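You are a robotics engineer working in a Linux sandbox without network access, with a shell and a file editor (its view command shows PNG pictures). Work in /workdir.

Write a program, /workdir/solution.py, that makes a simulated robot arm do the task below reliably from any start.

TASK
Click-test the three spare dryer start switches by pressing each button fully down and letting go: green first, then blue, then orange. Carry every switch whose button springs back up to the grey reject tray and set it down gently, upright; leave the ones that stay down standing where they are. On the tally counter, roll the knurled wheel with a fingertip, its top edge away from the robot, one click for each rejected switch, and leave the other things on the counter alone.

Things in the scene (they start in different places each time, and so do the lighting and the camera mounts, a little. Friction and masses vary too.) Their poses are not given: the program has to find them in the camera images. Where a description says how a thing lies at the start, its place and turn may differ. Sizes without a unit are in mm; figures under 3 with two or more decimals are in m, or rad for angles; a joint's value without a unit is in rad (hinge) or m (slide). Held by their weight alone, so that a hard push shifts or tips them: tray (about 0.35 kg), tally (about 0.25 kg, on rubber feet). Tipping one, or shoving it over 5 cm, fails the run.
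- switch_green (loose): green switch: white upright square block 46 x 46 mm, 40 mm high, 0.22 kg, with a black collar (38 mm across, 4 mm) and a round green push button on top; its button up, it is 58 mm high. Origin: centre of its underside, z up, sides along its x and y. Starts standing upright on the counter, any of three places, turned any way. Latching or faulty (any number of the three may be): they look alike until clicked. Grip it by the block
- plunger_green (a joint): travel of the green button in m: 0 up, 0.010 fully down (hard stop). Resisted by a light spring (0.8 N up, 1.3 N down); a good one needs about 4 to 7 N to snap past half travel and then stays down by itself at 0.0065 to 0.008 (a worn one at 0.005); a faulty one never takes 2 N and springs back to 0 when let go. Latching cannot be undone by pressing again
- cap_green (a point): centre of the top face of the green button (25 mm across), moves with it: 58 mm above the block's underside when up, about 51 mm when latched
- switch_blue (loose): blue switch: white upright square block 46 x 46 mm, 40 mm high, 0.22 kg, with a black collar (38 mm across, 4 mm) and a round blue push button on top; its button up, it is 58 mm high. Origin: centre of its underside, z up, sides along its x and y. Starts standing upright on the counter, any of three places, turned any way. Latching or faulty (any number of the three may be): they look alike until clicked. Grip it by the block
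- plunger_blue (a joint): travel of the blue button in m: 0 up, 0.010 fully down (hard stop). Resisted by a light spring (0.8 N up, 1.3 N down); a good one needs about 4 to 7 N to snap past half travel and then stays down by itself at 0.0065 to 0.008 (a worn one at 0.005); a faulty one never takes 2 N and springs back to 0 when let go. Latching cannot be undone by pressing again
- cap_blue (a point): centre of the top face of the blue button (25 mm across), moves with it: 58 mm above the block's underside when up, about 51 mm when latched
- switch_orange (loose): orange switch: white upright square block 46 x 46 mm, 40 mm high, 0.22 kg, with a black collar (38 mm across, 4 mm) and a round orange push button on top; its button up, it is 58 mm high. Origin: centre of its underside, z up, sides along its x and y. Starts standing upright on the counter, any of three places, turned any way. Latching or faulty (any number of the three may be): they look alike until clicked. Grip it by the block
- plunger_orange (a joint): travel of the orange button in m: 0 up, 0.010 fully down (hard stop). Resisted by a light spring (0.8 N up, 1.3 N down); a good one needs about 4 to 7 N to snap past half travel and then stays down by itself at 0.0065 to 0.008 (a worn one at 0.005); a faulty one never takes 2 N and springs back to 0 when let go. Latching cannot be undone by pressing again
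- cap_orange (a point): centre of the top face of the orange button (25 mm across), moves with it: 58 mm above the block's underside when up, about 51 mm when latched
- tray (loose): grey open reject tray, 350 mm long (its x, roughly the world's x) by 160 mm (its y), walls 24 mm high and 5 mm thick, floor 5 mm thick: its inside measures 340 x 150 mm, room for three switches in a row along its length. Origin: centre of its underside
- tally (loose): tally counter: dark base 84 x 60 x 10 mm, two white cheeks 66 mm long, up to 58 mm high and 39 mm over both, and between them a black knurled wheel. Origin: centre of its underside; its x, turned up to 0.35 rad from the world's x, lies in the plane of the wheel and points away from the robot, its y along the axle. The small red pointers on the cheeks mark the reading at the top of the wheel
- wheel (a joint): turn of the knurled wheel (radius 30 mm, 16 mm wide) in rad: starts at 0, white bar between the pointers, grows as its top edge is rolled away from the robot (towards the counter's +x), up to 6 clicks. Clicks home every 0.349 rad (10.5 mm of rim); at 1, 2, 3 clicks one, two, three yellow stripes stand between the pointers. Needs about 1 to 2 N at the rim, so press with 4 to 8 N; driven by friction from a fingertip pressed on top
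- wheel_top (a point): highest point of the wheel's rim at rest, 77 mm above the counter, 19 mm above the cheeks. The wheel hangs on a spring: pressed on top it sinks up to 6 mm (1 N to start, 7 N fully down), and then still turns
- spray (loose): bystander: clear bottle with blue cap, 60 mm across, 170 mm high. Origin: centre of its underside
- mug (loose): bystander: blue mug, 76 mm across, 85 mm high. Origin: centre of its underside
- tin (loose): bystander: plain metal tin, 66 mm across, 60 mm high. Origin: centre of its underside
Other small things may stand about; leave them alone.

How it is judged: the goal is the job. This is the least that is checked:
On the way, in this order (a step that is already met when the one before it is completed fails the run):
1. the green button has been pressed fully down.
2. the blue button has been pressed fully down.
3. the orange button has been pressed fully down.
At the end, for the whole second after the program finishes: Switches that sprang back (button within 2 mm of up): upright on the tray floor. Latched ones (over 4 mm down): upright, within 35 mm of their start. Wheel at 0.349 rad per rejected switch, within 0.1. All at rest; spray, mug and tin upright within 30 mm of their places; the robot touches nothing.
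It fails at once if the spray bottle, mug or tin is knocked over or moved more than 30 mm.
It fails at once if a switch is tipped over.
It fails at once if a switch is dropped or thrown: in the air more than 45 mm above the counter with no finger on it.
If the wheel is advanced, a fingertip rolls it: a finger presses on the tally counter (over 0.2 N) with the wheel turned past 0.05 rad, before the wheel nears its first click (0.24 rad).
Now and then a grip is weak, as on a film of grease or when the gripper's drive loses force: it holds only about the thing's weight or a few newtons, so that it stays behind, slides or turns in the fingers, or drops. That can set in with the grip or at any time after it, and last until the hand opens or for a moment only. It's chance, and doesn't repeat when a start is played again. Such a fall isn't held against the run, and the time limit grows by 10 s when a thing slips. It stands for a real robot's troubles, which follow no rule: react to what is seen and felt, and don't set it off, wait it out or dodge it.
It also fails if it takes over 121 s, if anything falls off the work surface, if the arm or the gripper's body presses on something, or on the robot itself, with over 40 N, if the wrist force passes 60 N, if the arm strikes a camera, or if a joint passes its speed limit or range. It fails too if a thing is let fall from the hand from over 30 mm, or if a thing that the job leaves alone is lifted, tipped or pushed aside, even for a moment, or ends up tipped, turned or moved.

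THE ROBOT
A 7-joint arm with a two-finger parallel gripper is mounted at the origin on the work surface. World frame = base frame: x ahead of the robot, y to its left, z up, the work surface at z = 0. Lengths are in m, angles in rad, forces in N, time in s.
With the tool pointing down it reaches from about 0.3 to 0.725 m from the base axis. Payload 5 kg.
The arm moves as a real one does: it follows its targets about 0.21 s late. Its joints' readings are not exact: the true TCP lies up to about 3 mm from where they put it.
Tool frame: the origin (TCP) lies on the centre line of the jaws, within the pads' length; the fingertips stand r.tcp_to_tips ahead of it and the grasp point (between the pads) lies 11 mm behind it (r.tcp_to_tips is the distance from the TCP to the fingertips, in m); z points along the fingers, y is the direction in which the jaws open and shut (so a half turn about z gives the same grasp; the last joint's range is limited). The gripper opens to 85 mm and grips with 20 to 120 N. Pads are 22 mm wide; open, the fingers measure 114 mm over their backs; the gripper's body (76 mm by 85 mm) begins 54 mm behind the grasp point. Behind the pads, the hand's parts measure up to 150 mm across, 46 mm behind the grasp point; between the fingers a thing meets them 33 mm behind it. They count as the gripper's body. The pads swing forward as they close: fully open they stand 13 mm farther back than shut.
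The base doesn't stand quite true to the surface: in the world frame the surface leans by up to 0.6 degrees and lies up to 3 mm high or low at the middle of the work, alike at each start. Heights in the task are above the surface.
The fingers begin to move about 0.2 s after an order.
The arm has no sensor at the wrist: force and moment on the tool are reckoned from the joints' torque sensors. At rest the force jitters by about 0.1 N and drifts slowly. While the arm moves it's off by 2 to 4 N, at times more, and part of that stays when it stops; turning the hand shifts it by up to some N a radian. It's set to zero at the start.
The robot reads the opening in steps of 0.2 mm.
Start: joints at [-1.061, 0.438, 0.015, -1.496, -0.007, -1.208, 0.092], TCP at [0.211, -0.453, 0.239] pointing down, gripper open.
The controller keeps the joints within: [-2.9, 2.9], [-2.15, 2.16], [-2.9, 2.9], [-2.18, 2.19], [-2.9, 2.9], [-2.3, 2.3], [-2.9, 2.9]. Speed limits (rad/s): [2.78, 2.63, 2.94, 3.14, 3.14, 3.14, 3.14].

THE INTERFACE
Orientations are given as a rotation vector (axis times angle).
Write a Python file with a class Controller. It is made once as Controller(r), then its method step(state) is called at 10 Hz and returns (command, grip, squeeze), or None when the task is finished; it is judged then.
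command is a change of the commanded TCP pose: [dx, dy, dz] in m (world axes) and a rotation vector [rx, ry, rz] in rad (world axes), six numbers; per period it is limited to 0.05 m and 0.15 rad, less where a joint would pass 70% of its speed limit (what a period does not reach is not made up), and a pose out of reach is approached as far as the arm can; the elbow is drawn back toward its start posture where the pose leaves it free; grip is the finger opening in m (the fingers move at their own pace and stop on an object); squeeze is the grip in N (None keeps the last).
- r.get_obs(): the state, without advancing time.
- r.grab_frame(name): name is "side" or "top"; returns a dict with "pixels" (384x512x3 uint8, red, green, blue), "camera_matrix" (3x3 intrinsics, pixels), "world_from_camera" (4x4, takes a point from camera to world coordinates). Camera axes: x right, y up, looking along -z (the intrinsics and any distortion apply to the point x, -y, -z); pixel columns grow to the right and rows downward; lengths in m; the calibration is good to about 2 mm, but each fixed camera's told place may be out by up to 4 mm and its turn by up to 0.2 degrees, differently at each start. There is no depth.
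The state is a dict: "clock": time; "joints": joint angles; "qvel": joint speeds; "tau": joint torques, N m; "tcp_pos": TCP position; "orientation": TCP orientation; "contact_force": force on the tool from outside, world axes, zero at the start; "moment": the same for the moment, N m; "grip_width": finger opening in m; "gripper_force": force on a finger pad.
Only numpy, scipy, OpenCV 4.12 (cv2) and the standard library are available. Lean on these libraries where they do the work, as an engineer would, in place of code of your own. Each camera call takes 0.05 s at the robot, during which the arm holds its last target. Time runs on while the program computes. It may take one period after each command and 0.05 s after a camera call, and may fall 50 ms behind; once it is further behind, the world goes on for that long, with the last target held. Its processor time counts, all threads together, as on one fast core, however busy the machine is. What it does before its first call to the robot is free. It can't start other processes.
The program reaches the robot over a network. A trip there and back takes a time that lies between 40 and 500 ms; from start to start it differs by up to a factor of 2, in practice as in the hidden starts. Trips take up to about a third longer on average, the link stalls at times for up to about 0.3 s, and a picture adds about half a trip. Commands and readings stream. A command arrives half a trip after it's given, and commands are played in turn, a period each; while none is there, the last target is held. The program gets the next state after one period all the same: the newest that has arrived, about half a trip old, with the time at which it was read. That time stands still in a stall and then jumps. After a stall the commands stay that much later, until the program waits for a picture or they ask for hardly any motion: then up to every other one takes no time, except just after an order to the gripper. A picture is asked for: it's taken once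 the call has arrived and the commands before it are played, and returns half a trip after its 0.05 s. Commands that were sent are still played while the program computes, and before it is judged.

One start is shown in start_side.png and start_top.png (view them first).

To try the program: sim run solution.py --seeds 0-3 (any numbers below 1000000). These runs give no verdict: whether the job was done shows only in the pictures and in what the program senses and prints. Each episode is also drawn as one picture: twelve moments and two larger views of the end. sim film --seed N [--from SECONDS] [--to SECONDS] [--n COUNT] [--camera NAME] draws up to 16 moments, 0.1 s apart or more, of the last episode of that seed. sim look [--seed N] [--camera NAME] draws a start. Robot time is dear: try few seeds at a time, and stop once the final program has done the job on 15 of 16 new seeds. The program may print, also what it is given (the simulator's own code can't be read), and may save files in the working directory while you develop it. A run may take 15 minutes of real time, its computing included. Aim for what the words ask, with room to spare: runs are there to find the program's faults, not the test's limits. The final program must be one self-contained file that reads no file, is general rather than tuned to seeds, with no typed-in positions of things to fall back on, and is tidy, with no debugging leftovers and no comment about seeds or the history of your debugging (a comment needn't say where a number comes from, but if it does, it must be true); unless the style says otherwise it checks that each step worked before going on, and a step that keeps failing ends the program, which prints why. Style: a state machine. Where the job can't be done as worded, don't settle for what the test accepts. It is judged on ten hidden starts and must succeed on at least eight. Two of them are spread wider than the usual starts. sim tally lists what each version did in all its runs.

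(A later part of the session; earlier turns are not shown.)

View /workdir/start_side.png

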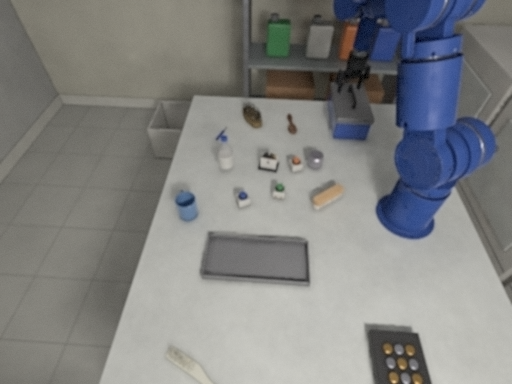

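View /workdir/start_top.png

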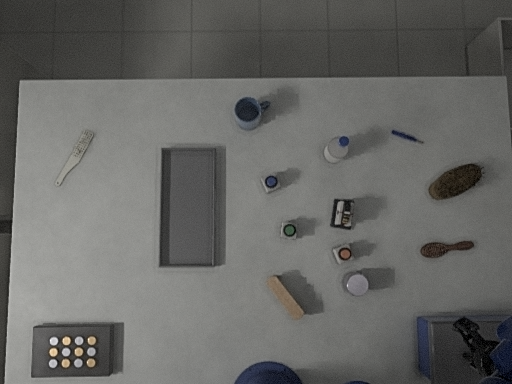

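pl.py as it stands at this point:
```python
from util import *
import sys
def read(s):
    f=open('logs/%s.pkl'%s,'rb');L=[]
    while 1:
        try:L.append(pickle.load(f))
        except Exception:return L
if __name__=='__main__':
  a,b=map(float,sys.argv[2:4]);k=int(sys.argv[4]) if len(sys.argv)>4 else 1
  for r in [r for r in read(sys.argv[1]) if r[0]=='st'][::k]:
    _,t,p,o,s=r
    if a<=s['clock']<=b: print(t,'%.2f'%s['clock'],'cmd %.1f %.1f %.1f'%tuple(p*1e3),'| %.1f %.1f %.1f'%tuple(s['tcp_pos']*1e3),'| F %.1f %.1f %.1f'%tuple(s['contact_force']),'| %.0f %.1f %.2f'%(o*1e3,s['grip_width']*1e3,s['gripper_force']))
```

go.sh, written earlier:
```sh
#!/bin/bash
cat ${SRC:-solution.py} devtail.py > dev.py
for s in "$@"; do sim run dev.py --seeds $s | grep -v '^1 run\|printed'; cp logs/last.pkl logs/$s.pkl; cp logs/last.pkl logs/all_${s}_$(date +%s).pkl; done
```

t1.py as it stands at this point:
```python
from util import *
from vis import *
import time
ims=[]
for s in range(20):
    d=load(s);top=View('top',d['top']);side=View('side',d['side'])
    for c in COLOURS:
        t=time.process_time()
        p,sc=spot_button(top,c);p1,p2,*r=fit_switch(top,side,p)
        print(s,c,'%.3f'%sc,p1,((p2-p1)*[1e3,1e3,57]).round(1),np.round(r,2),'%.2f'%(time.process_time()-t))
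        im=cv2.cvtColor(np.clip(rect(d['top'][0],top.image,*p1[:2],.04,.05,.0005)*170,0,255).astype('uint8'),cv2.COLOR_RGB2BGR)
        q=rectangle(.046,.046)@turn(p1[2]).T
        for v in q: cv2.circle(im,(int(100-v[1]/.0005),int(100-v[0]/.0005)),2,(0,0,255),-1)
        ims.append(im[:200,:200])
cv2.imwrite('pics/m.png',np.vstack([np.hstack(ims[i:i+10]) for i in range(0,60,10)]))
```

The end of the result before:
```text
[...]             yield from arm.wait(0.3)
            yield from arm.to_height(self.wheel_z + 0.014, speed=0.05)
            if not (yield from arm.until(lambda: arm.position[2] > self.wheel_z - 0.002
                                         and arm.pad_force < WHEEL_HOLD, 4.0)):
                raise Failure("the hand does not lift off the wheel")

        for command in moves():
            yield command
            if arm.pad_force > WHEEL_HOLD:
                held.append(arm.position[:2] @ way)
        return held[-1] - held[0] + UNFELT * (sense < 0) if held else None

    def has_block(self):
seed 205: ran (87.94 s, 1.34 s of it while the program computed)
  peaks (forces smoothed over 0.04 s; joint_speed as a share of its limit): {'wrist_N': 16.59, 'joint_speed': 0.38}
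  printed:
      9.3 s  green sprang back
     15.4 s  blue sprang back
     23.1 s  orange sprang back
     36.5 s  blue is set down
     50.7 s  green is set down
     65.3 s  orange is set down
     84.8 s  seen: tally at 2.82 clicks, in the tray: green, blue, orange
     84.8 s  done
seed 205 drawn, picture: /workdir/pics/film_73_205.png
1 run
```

```bash
cd /workdir && md5sum solution.py && sim run solution.py --seeds 300-303
```

```bash
cd /workdir && sim run solution.py --seeds 304-307
```

```text
5bbd32201103531bcdf2b2e1c081b4ae  solution.py
seed 300: ran (64.18 s, 2.43 s of it while the program computed)
  peaks (forces smoothed over 0.04 s; joint_speed as a share of its limit): {'wrist_N': 16.25, 'joint_speed': 0.28}
  printed:
      8.2 s  green latched
     14.8 s  blue sprang back
     20.8 s  orange latched
     26.4 s  the blue switch slipped out of the fingers
     29.1 s  seen: tally at -0.04 clicks, in the tray: none
     44.2 s  blue is set down
     53.5 s  the tally has slid; a firmer press will hold it down
     53.5 s  seen: tally at 0.23 clicks, in the tray: blue
     61.5 s  seen: tally at 0.80 clicks, in the tray: blue
     61.5 s  done
seed 301: ran (59.54 s, 1.64 s of it while the program computed)
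  peaks (forces smoothed over 0.04 s; joint_speed as a share of its limit): {'wrist_N': 17.78, 'joint_speed': 0.35}
  printed:
      9.6 s  green latched
     15.4 s  blue sprang back
     21.1 s  orange latched
     29.6 s  the blue switch may have slid in the fingers
     42.8 s  blue is set down
     56.7 s  seen: tally at 1.03 clicks, in the tray: blue
     56.7 s  done
seed 302: ran (81.2 s, 1.35 s of it while the program computed)
  peaks (forces smoothed over 0.04 s; joint_speed as a share of its limit): {'wrist_N': 20.11, 'joint_speed': 0.37}
  printed:
      9.7 s  green sprang back
     15.2 s  blue sprang back
     21.4 s  orange sprang back
     34.9 s  green is set down
     47.5 s  blue is set down
     60.4 s  orange is set down
     78.4 s  seen: tally at 3.15 clicks, in the tray: green, blue, orange
     78.4 s  done
seed 303: ran (65.7 s, 1.27 s of it while the program computed)
  peaks (forces smoothed over 0.04 s; joint_speed as a share of its limit): {'wrist_N': 17.08, 'joint_speed': 0.36}
  printed:
      8.7 s  green latched
     14.5 s  blue sprang back
     20.5 s  orange sprang back
     33.5 s  orange is set down
     48.2 s  blue is set down
     62.7 s  seen: tally at 1.99 clicks, in the tray: blue, orange
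     62.7 s  done
seed 300 drawn, picture: /workdir/pics/film_77_300.png
seed 301 drawn, picture: /workdir/pics/film_77_301.png
seed 302 drawn, picture: /workdir/pics/film_77_302.png
seed 303 drawn, picture: /workdir/pics/film_77_303.png
4 run
```

```text
seed 304: ran (31.16 s, 1.34 s of it while the program computed)
  peaks (forces smoothed over 0.04 s; joint_speed as a share of its limit): {'wrist_N': 16.58, 'joint_speed': 0.3}
  printed:
     11.0 s  green latched
     18.6 s  blue latched
     25.0 s  orange latched
     28.1 s  seen: tally at -0.01 clicks, in the tray: none
     28.1 s  done
seed 305: ran (55.83 s, 1.98 s of it while the program computed)
  peaks (forces smoothed over 0.04 s; joint_speed as a share of its limit): {'wrist_N': 24.65, 'joint_speed': 0.32}
  printed:
      9.1 s  green latched
     15.2 s  blue latched
     21.2 s  orange sprang back
     26.2 s  the orange switch slipped out of the fingers
     29.0 s  seen: tally at 0.01 clicks, in the tray: none
     43.8 s  orange is set down
     53.0 s  seen: tally at 0.99 clicks, in the tray: orange
     53.0 s  done
seed 306: ran (47.38 s, 1.34 s of it while the program computed)
  peaks (forces smoothed over 0.04 s; joint_speed as a share of its limit): {'wrist_N': 20.1, 'joint_speed': 0.36}
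  printed:
      9.2 s  green latched
     14.9 s  blue latched
     20.6 s  orange sprang back
     35.0 s  orange is set down
     44.7 s  seen: tally at 1.05 clicks, in the tray: orange
     44.7 s  done
seed 307: ran (76.02 s, 1.85 s of it while the program computed)
  peaks (forces smoothed over 0.04 s; joint_speed as a share of its limit): {'wrist_N': 28.9, 'joint_speed': 0.38}
  printed:
      8.9 s  green sprang back
     15.1 s  blue sprang back
     21.1 s  orange latched
     36.0 s  blue is set down
     41.6 s  the green switch slipped out of the fingers
     44.2 s  seen: tally at -0.03 clicks, in the tray: blue
     59.0 s  green is set down
     73.3 s  seen: tally at 2.06 clicks, in the tray: green, blue
     73.3 s  done
seed 304 drawn, picture: /workdir/pics/film_81_304.png
seed 305 drawn, picture: /workdir/pics/film_81_305.png
seed 306 drawn, picture: /workdir/pics/film_81_306.png
seed 307 drawn, picture: /workdir/pics/film_81_307.png
4 run
```

View /workdir/pics/film_77_300.png

```bash
cd /workdir && ./go.sh 300; python3 tw.py 300; python3 pl.py 300 0 200 | grep '^roll' | awk '$NF>0 || p>0 {print} {p=$NF}' | head -90
```

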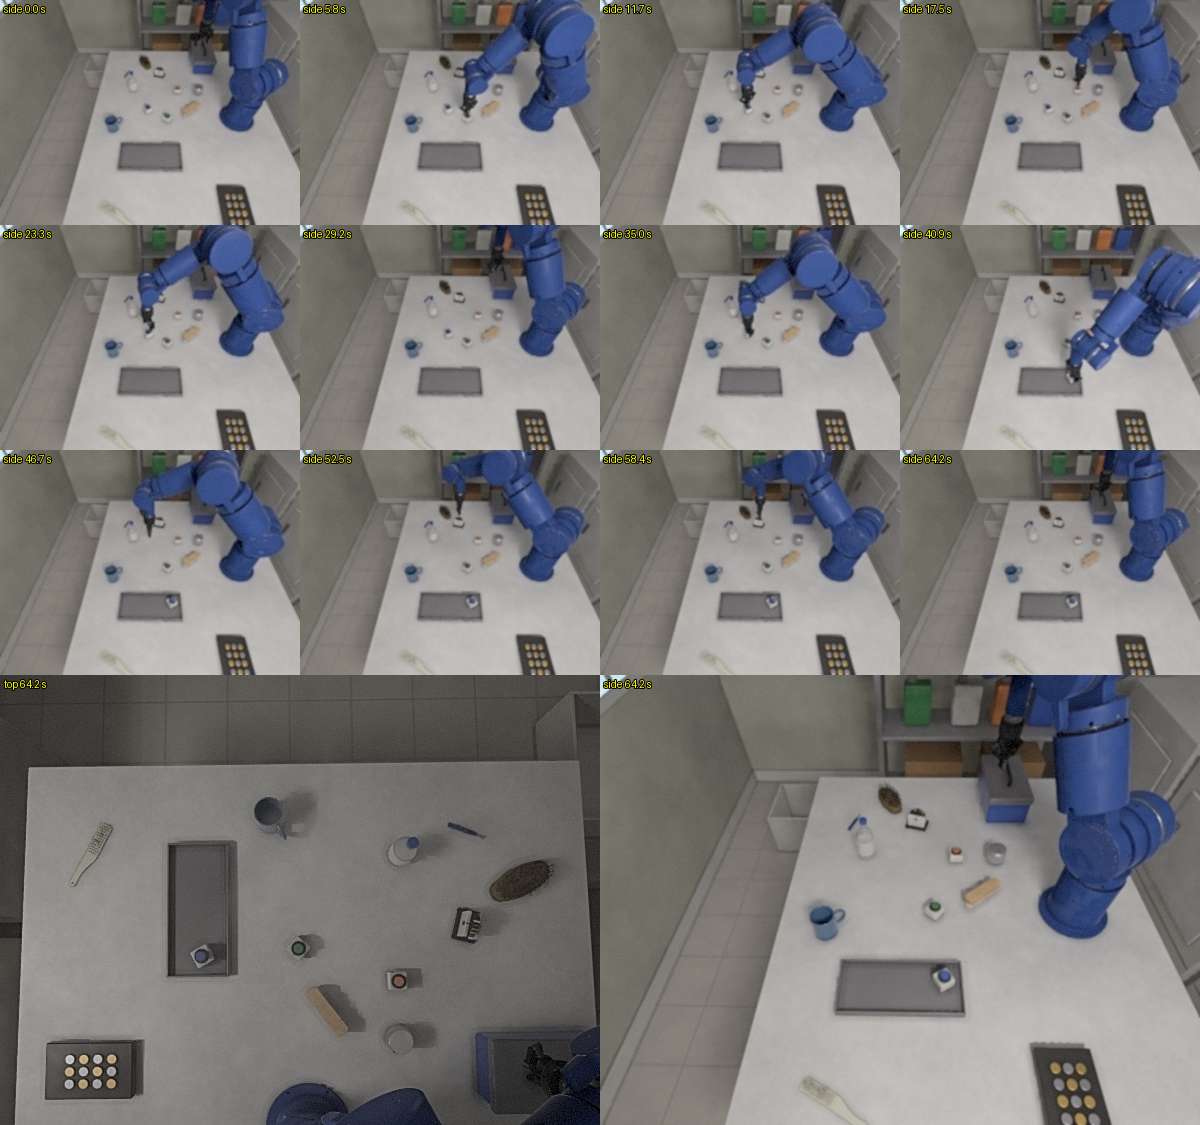

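```text
seed 300: ran (44.84 s, 1.27 s of it while the program computed)
  peaks (forces smoothed over 0.04 s; joint_speed as a share of its limit): {'wrist_N': 13.55, 'joint_speed': 0.27}
      8.3 s  green latched
     13.5 s  blue sprang back
     19.4 s  orange latched
     32.9 s  blue is set down
     42.2 s  seen: tally at 0.86 clicks, in the tray: blue
     42.2 s  done
seed 300 drawn, picture: /workdir/pics/film_82_300.png
== 300
  tally [ 0.4946 -0.4204 -0.2565] r 0.65
    stroke travel  8.2 7.4 5.5 | back 1.9 start off -1.1 end off -6.9 F 1.5 2.2
    stroke travel  0.6 -0.1 -0.2 | back 1.7 start off 5.3 end off -1.5 F 2.0 2.1
  seen 0.295 (0.85) pred 0.295 0.244 0.178 moved [1.3 0.8]
roll 38.30 cmd 490.0 -419.2 80.3 | 489.1 -418.9 83.5 | F 0.6 -1.3 1.7 | 0 0.0 0.32
roll 38.41 cmd 490.0 -419.2 79.3 | 488.7 -418.6 82.9 | F 0.8 -2.1 1.4 | 0 -0.0 0.61
roll 38.51 cmd 490.4 -419.3 79.3 | 488.6 -418.6 82.3 | F 0.7 -1.5 1.6 | 0 -0.0 0.88
roll 38.59 cmd 491.4 -419.6 79.3 | 488.9 -418.7 81.7 | F 0.5 -1.3 1.7 | 0 -0.0 1.15
roll 38.71 cmd 492.8 -420.0 79.3 | 489.3 -418.8 81.1 | F 0.8 -1.1 2.3 | 0 -0.0 1.44
roll 38.77 cmd 494.5 -420.4 79.3 | 489.4 -418.9 80.9 | F 0.9 -0.5 2.8 | 0 -0.0 1.57
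roll 38.87 cmd 496.3 -420.9 79.3 | 489.7 -419.0 80.3 | F 0.8 0.3 4.5 | 0 -0.0 1.83
roll 38.98 cmd 498.0 -421.4 79.3 | 489.8 -419.1 79.8 | F 0.8 0.8 4.0 | 0 -0.0 2.06
roll 39.11 cmd 499.5 -421.7 79.3 | 490.2 -419.3 79.7 | F -0.2 0.7 4.4 | 0 0.0 2.13
roll 39.20 cmd 500.5 -422.0 79.3 | 490.6 -419.3 79.6 | F 0.3 0.7 4.4 | 0 0.0 2.16
roll 39.28 cmd 500.9 -422.1 79.3 | 491.3 -419.4 79.7 | F -0.5 1.3 4.1 | 0 0.0 2.00
roll 39.40 cmd 500.9 -422.1 79.3 | 495.8 -421.7 82.3 | F 1.6 0.2 1.4 | 0 0.0 0.72
roll 39.48 cmd 500.9 -422.1 79.3 | 497.6 -422.7 84.1 | F 0.9 -1.4 0.1 | 0 0.0 0.00
roll 39.60 cmd 500.9 -422.1 79.3 | 499.0 -422.9 83.0 | F -0.7 -1.8 1.2 | 0 -0.0 0.65
roll 39.71 cmd 500.9 -422.1 80.7 | 499.6 -422.8 80.9 | F 0.2 -4.3 2.8 | 0 -0.0 1.64
roll 39.78 cmd 500.9 -422.1 84.2 | 500.1 -422.9 80.1 | F -0.4 -3.8 4.0 | 0 -0.0 1.97
roll 39.90 cmd 500.9 -422.1 88.8 | 500.6 -422.8 79.9 | F 0.0 -3.2 3.9 | 0 -0.0 2.06
roll 40.01 cmd 500.9 -422.1 93.4 | 500.9 -422.7 80.0 | F -0.8 -3.7 3.6 | 0 -0.0 2.01
roll 40.10 cmd 500.9 -422.1 97.0 | 500.9 -422.6 79.9 | F -0.2 -2.8 3.6 | 0 -0.0 2.02
roll 40.17 cmd 500.9 -422.1 98.4 | 500.9 -422.5 79.9 | F 0.1 -3.4 4.2 | 0 -0.0 2.05
roll 40.31 cmd 500.9 -422.1 98.4 | 500.1 -421.8 79.8 | F -0.5 -4.1 4.1 | 0 -0.0 2.03
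roll 40.39 cmd 500.9 -422.1 98.4 | 499.7 -421.3 80.3 | F -0.9 -3.7 4.3 | 0 -0.0 1.80
```

```bash
cd /workdir && sim run solution.py --seeds 308-311
```

```bash
cd /workdir && sim run solution.py --seeds 312-315; sim tally | tail -6; md5sum solution.py
```

```text
seed 308: ran (61.82 s, 1.81 s of it while the program computed)
  peaks (forces smoothed over 0.04 s; joint_speed as a share of its limit): {'wrist_N': 20.96, 'joint_speed': 0.37}
  printed:
      8.7 s  green sprang back
     14.9 s  blue latched
     21.2 s  orange latched
     29.5 s  the green switch may have slid in the fingers
     40.6 s  green is set down
     49.2 s  the tally has slid; a firmer press will hold it down
     49.2 s  seen: tally at 0.14 clicks, in the tray: green
     59.1 s  seen: tally at 0.93 clicks, in the tray: green
     59.1 s  done
seed 309: ran (86.43 s, 1.27 s of it while the program computed)
  peaks (forces smoothed over 0.04 s; joint_speed as a share of its limit): {'wrist_N': 30.91, 'joint_speed': 0.34}
  printed:
     10.2 s  green sprang back
     16.5 s  blue sprang back
     22.2 s  orange sprang back
     37.8 s  green is set down
     52.5 s  orange is set down
     66.1 s  blue is set down
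     83.5 s  seen: tally at 2.99 clicks, in the tray: green, blue, orange
     83.5 s  done
seed 310: ran (54.86 s, 1.27 s of it while the program computed)
  peaks (forces smoothed over 0.04 s; joint_speed as a share of its limit): {'wrist_N': 18.58, 'joint_speed': 0.32}
  printed:
      9.0 s  green latched
     16.1 s  blue sprang back
     23.2 s  orange latched
     38.7 s  blue is set down
     52.1 s  seen: tally at 0.97 clicks, in the tray: blue
     52.1 s  done
seed 311: ran (64.36 s, 1.34 s of it while the program computed)
  peaks (forces smoothed over 0.04 s; joint_speed as a share of its limit): {'wrist_N': 27.42, 'joint_speed': 0.31}
  printed:
      8.9 s  green sprang back
     14.8 s  blue sprang back
     20.4 s  orange latched
     33.1 s  green is set down
     47.2 s  blue is set down
     61.7 s  seen: tally at 1.98 clicks, in the tray: green, blue
     61.7 s  done
seed 308 drawn, picture: /workdir/pics/film_86_308.png
seed 309 drawn, picture: /workdir/pics/film_86_309.png
seed 310 drawn, picture: /workdir/pics/film_86_310.png
seed 311 drawn, picture: /workdir/pics/film_86_311.png
4 run
```

```text
seed 312: ran (55.92 s, 1.36 s of it while the program computed)
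  peaks (forces smoothed over 0.04 s; joint_speed as a share of its limit): {'wrist_N': 23.71, 'joint_speed': 0.37}
  printed:
      9.3 s  green latched
     15.7 s  blue sprang back
     22.0 s  orange latched
     39.0 s  blue is set down
     53.0 s  seen: tally at 1.09 clicks, in the tray: blue
     53.0 s  done
seed 313: ran (104.54 s, 2.93 s of it while the program computed)
  peaks (forces smoothed over 0.04 s; joint_speed as a share of its limit): {'wrist_N': 24.0, 'joint_speed': 0.38}
  printed:
     10.3 s  green sprang back
     16.7 s  blue latched
     23.6 s  orange sprang back
     29.5 s  the fingers did not get a firm grip on the green block
     32.5 s  seen: tally at -0.01 clicks, in the tray: none
     40.9 s  the fingers did not get a firm grip on the green block
     44.0 s  seen: tally at 0.00 clicks, in the tray: none
     52.5 s  the fingers did not get a firm grip on the green block
     56.3 s  seen: tally at 0.00 clicks, in the tray: none
     71.7 s  green is set down
     87.4 s  orange is set down
    101.8 s  seen: tally at 2.01 clicks, in the tray: green, orange
    101.8 s  done
seed 314: ran (26.66 s, 1.32 s of it while the program computed)
  peaks (forces smoothed over 0.04 s; joint_speed as a share of its limit): {'wrist_N': 8.96, 'joint_speed': 0.27}
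  printed:
      9.1 s  green latched
     15.5 s  blue latched
     21.2 s  orange latched
     23.9 s  seen: tally at -0.01 clicks, in the tray: none
     23.9 s  done
seed 315: ran (90.9 s, 1.35 s of it while the program computed)
  peaks (forces smoothed over 0.04 s; joint_speed as a share of its limit): {'wrist_N': 27.18, 'joint_speed': 0.4}
  printed:
      9.3 s  green sprang back
     15.6 s  blue sprang back
     22.8 s  orange sprang back
     36.4 s  green is set down
     51.4 s  orange is set down
     69.5 s  blue is set down
     88.0 s  the tally has slid; a firmer press will hold it down
     88.0 s  seen: tally at 3.07 clicks, in the tray: green, blue, orange
     88.0 s  done
seed 312 drawn, picture: /workdir/pics/film_90_312.png
seed 313 drawn, picture: /workdir/pics/film_90_313.png
seed 314 drawn, picture: /workdir/pics/film_90_314.png
seed 315 drawn, picture: /workdir/pics/film_90_315.png
4 run
version 17, solution.py: 1 runs, on seeds 205; peak wrist force 26 N, highest fall 0 mm, largest shift of a thing to be left alone 0 mm
version 18, dev.py: 1 runs, on seeds 205; peak wrist force 17 N, highest fall 0 mm, largest shift of a thing to be left alone 0 mm
version 19, dev.py: 2 runs, on seeds 20,205; peak wrist force 26 N, highest fall 0 mm, largest shift of a thing to be left alone 0 mm
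version 20, dev.py: 3 runs, on seeds 12,103,205; peak wrist force 18 N, highest fall 0 mm, largest shift of a thing to be left alone 0 mm
version 21, solution.py as it stands: 17 runs, on seeds 205,300-315; peak wrist force 31 N, highest fall 1 mm, largest shift of a thing to be left alone 0 mm
version 22, dev.py: 1 runs, on seeds 300; peak wrist force 14 N, highest fall 0 mm, largest shift of a thing to be left alone 0 mm
5bbd32201103531bcdf2b2e1c081b4ae  solution.py
```

```bash
cd /workdir && python3 - <<'E'
import cv2,glob,numpy as np
ims=[]
for s in range(300,316):
    f=sorted(glob.glob(f'pics/film_*_{s}.png'))[0]
    im=cv2.imread(f)[675+90:675+370,140:560].copy()
    im=cv2.resize(im,None,fx=1.15,fy=1.15,interpolation=cv2.INTER_CUBIC)
    cv2.putText(im,str(s),(5,20),0,.7,(0,255,255),2);ims.append(im)
cv2.imwrite('pics/m.png',np.vstack([np.hstack(ims[i:i+4]) for i in range(0,16,4)]))
E
sim film --seed 313 --from 25 --to 60 --n 16 --camera top
```

View /workdir/pics/m.png

```text
picture: /workdir/pics/part_2_313.png
```

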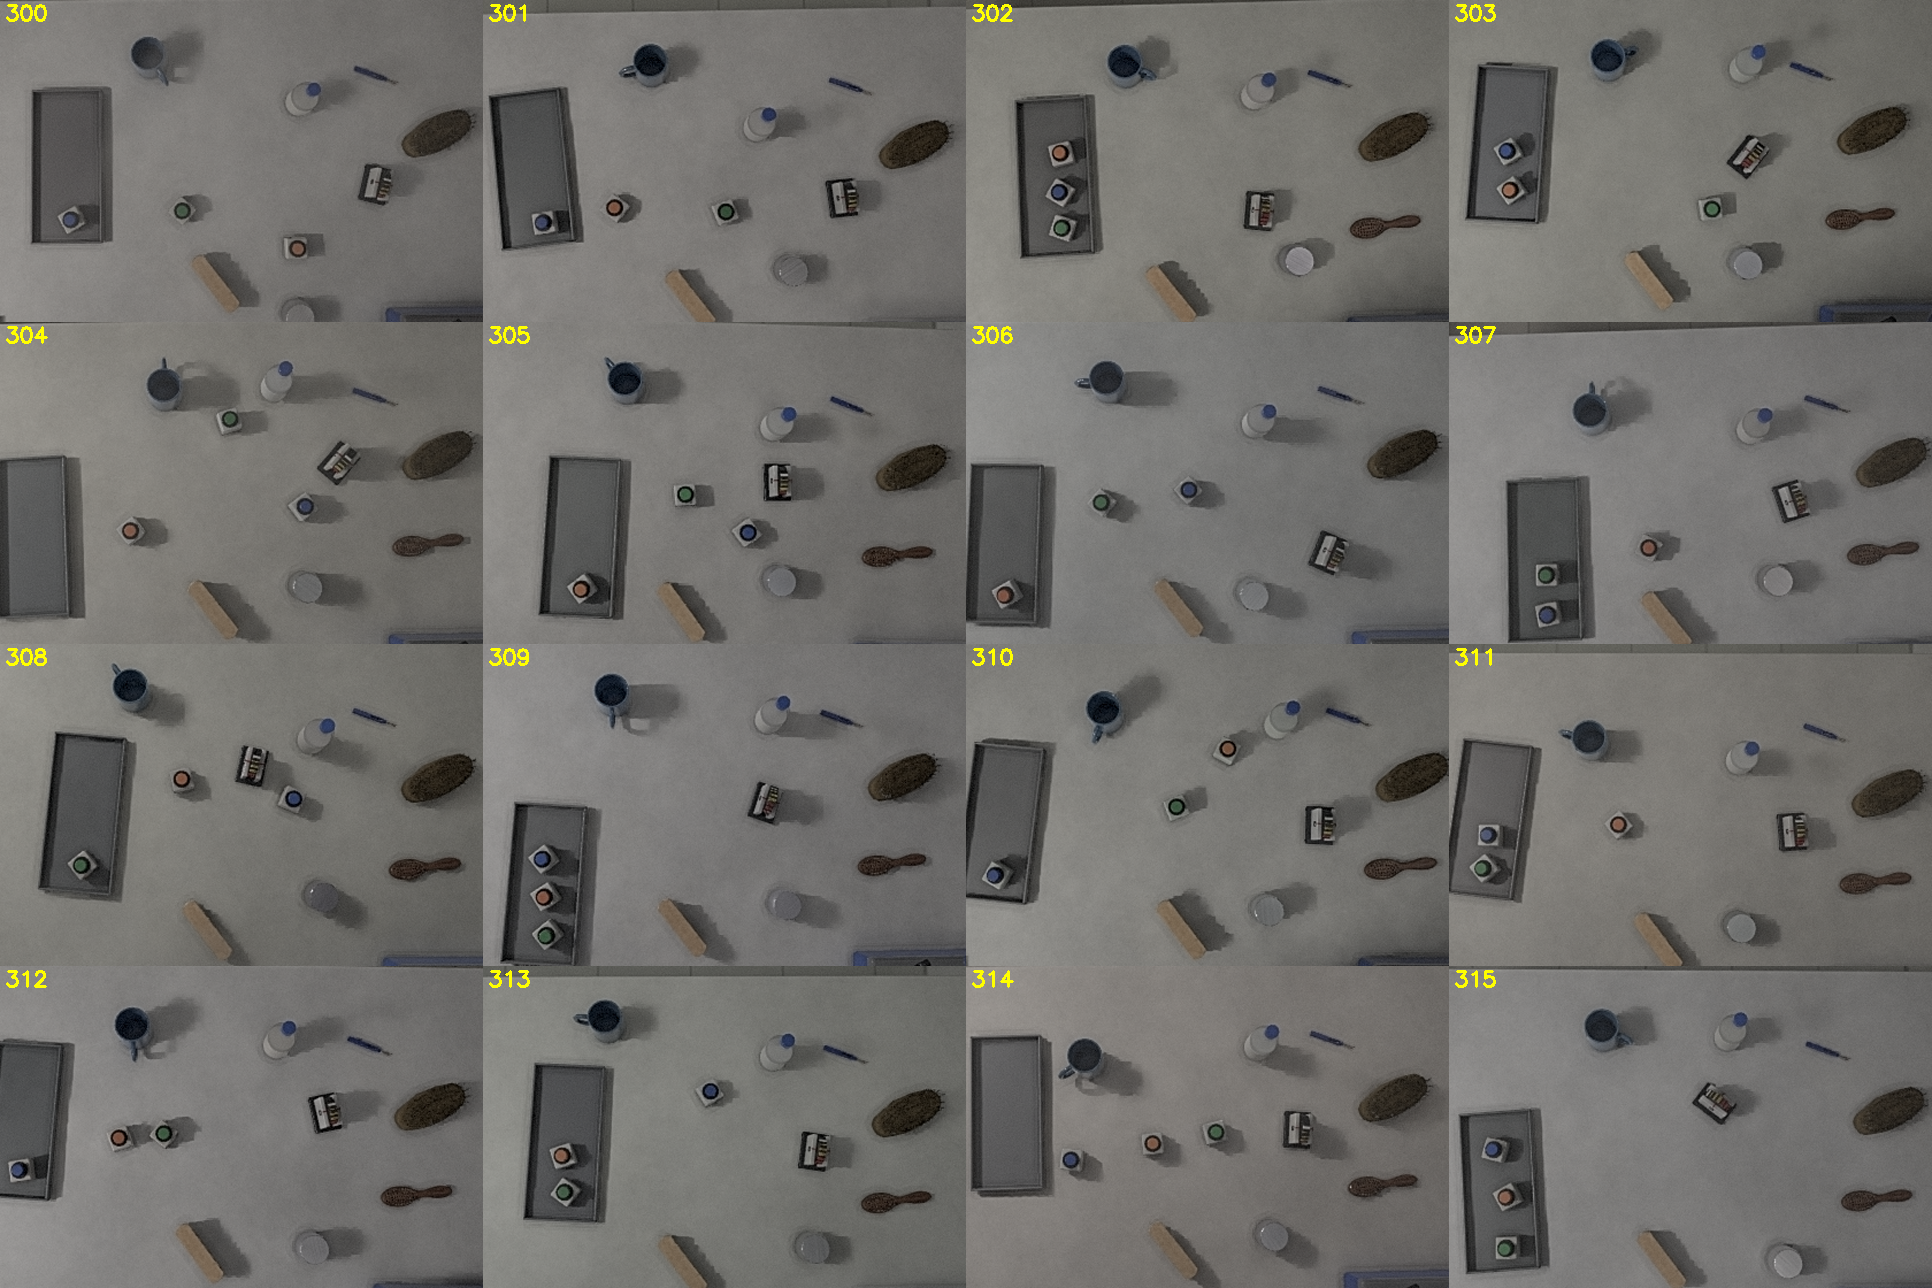

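View /workdir/pics/part_2_313.png

```bash
cd /workdir && sim look --seed 315 --camera top; sim look --seed 308 --camera top; sim look --seed 313 --camera top; sim film --seed 315 --from 72 --to 90 --n 12 --camera top; cat grab.py
```

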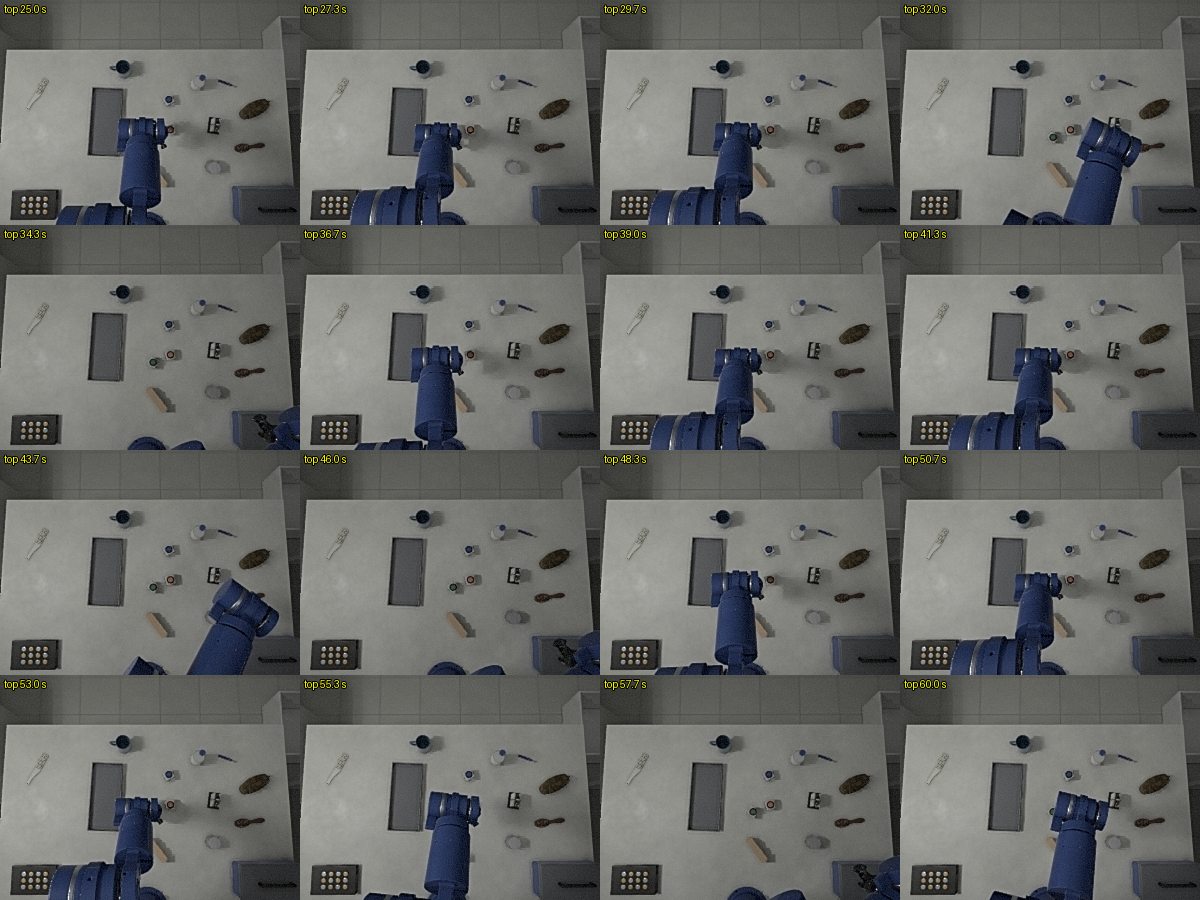

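```text
picture: /workdir/pics/look_146.png
picture: /workdir/pics/look_147.png
picture: /workdir/pics/look_148.png
picture: /workdir/pics/part_3_315.png
import numpy as np, pickle
class Controller:
    def __init__(s,r):
        d={n:[r.grab_frame(n) for i in range(2)] for n in ('top','side')}
        print(r.get_obs()['clock'])
        pickle.dump(d,open('/workdir/data/last.pkl','wb'))
    def step(s,st): return None
```

```bash
cd /workdir && python3 - <<'E'
import cv2,numpy as np,glob
rows=[]
for s,f in ((315,146),(308,147),(313,148)):
    a=cv2.imread(f'pics/look_{f}.png');print(a.shape)
    a=cv2.resize(a,(600,450),interpolation=cv2.INTER_CUBIC)
    b=cv2.imread(sorted(glob.glob(f'pics/film_*_{s}.png'))[0])[675:1125,:600]
    rows.append(np.hstack([cv2.resize(i[170:310,270:480],None,fx=3.5,fy=3.5,interpolation=cv2.INTER_CUBIC) for i in (a,b)]))
cv2.imwrite('pics/m.png',cv2.convertScaleAbs(np.vstack(rows),alpha=1.5))
E
```

View /workdir/pics/m.png

```text
(384, 512, 3)
(384, 512, 3)
(384, 512, 3)
```

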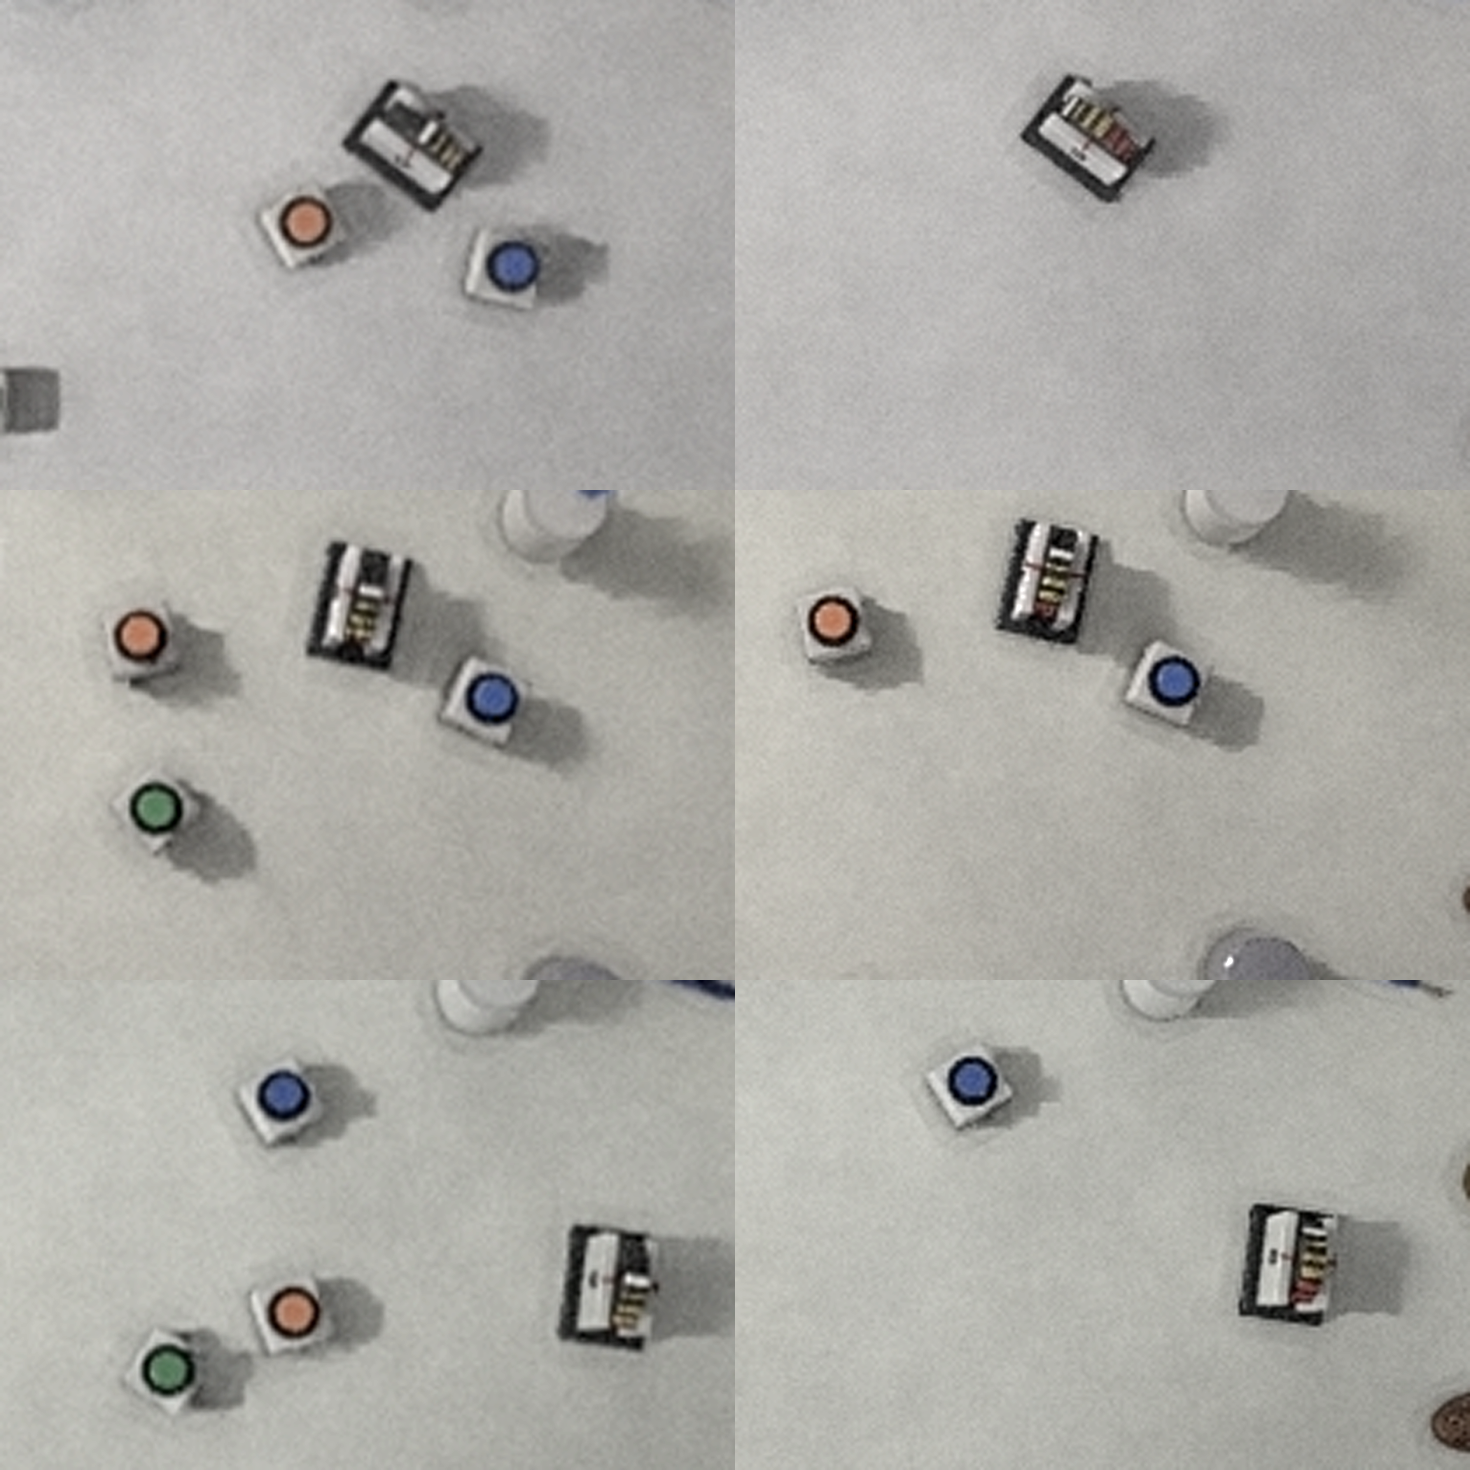

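```bash
cd /workdir && md5sum solution.py && grep -niE 'seed|debug|pickle|open\(|todo' solution.py; python3 - <<'E'
import ast,re
s=open('solution.py').read();t=ast.parse(s)
names={n.name for n in ast.walk(t) if isinstance(n,(ast.FunctionDef,ast.ClassDef))}|set(re.findall(r'\b[A-Z][A-Z_]+\b',s))
print('used once:',[n for n in names if len(re.findall(r'\b'+n+r'\b',s))<2]); print(max(map(len,s.splitlines())),len(s.splitlines()))
E
```

```text
5bbd32201103531bcdf2b2e1c081b4ae  solution.py
used once: ['INTER_AREA', 'TM_CCOEFF_NORMED', 'WARP_INVERSE_MAP']
112 1097
```

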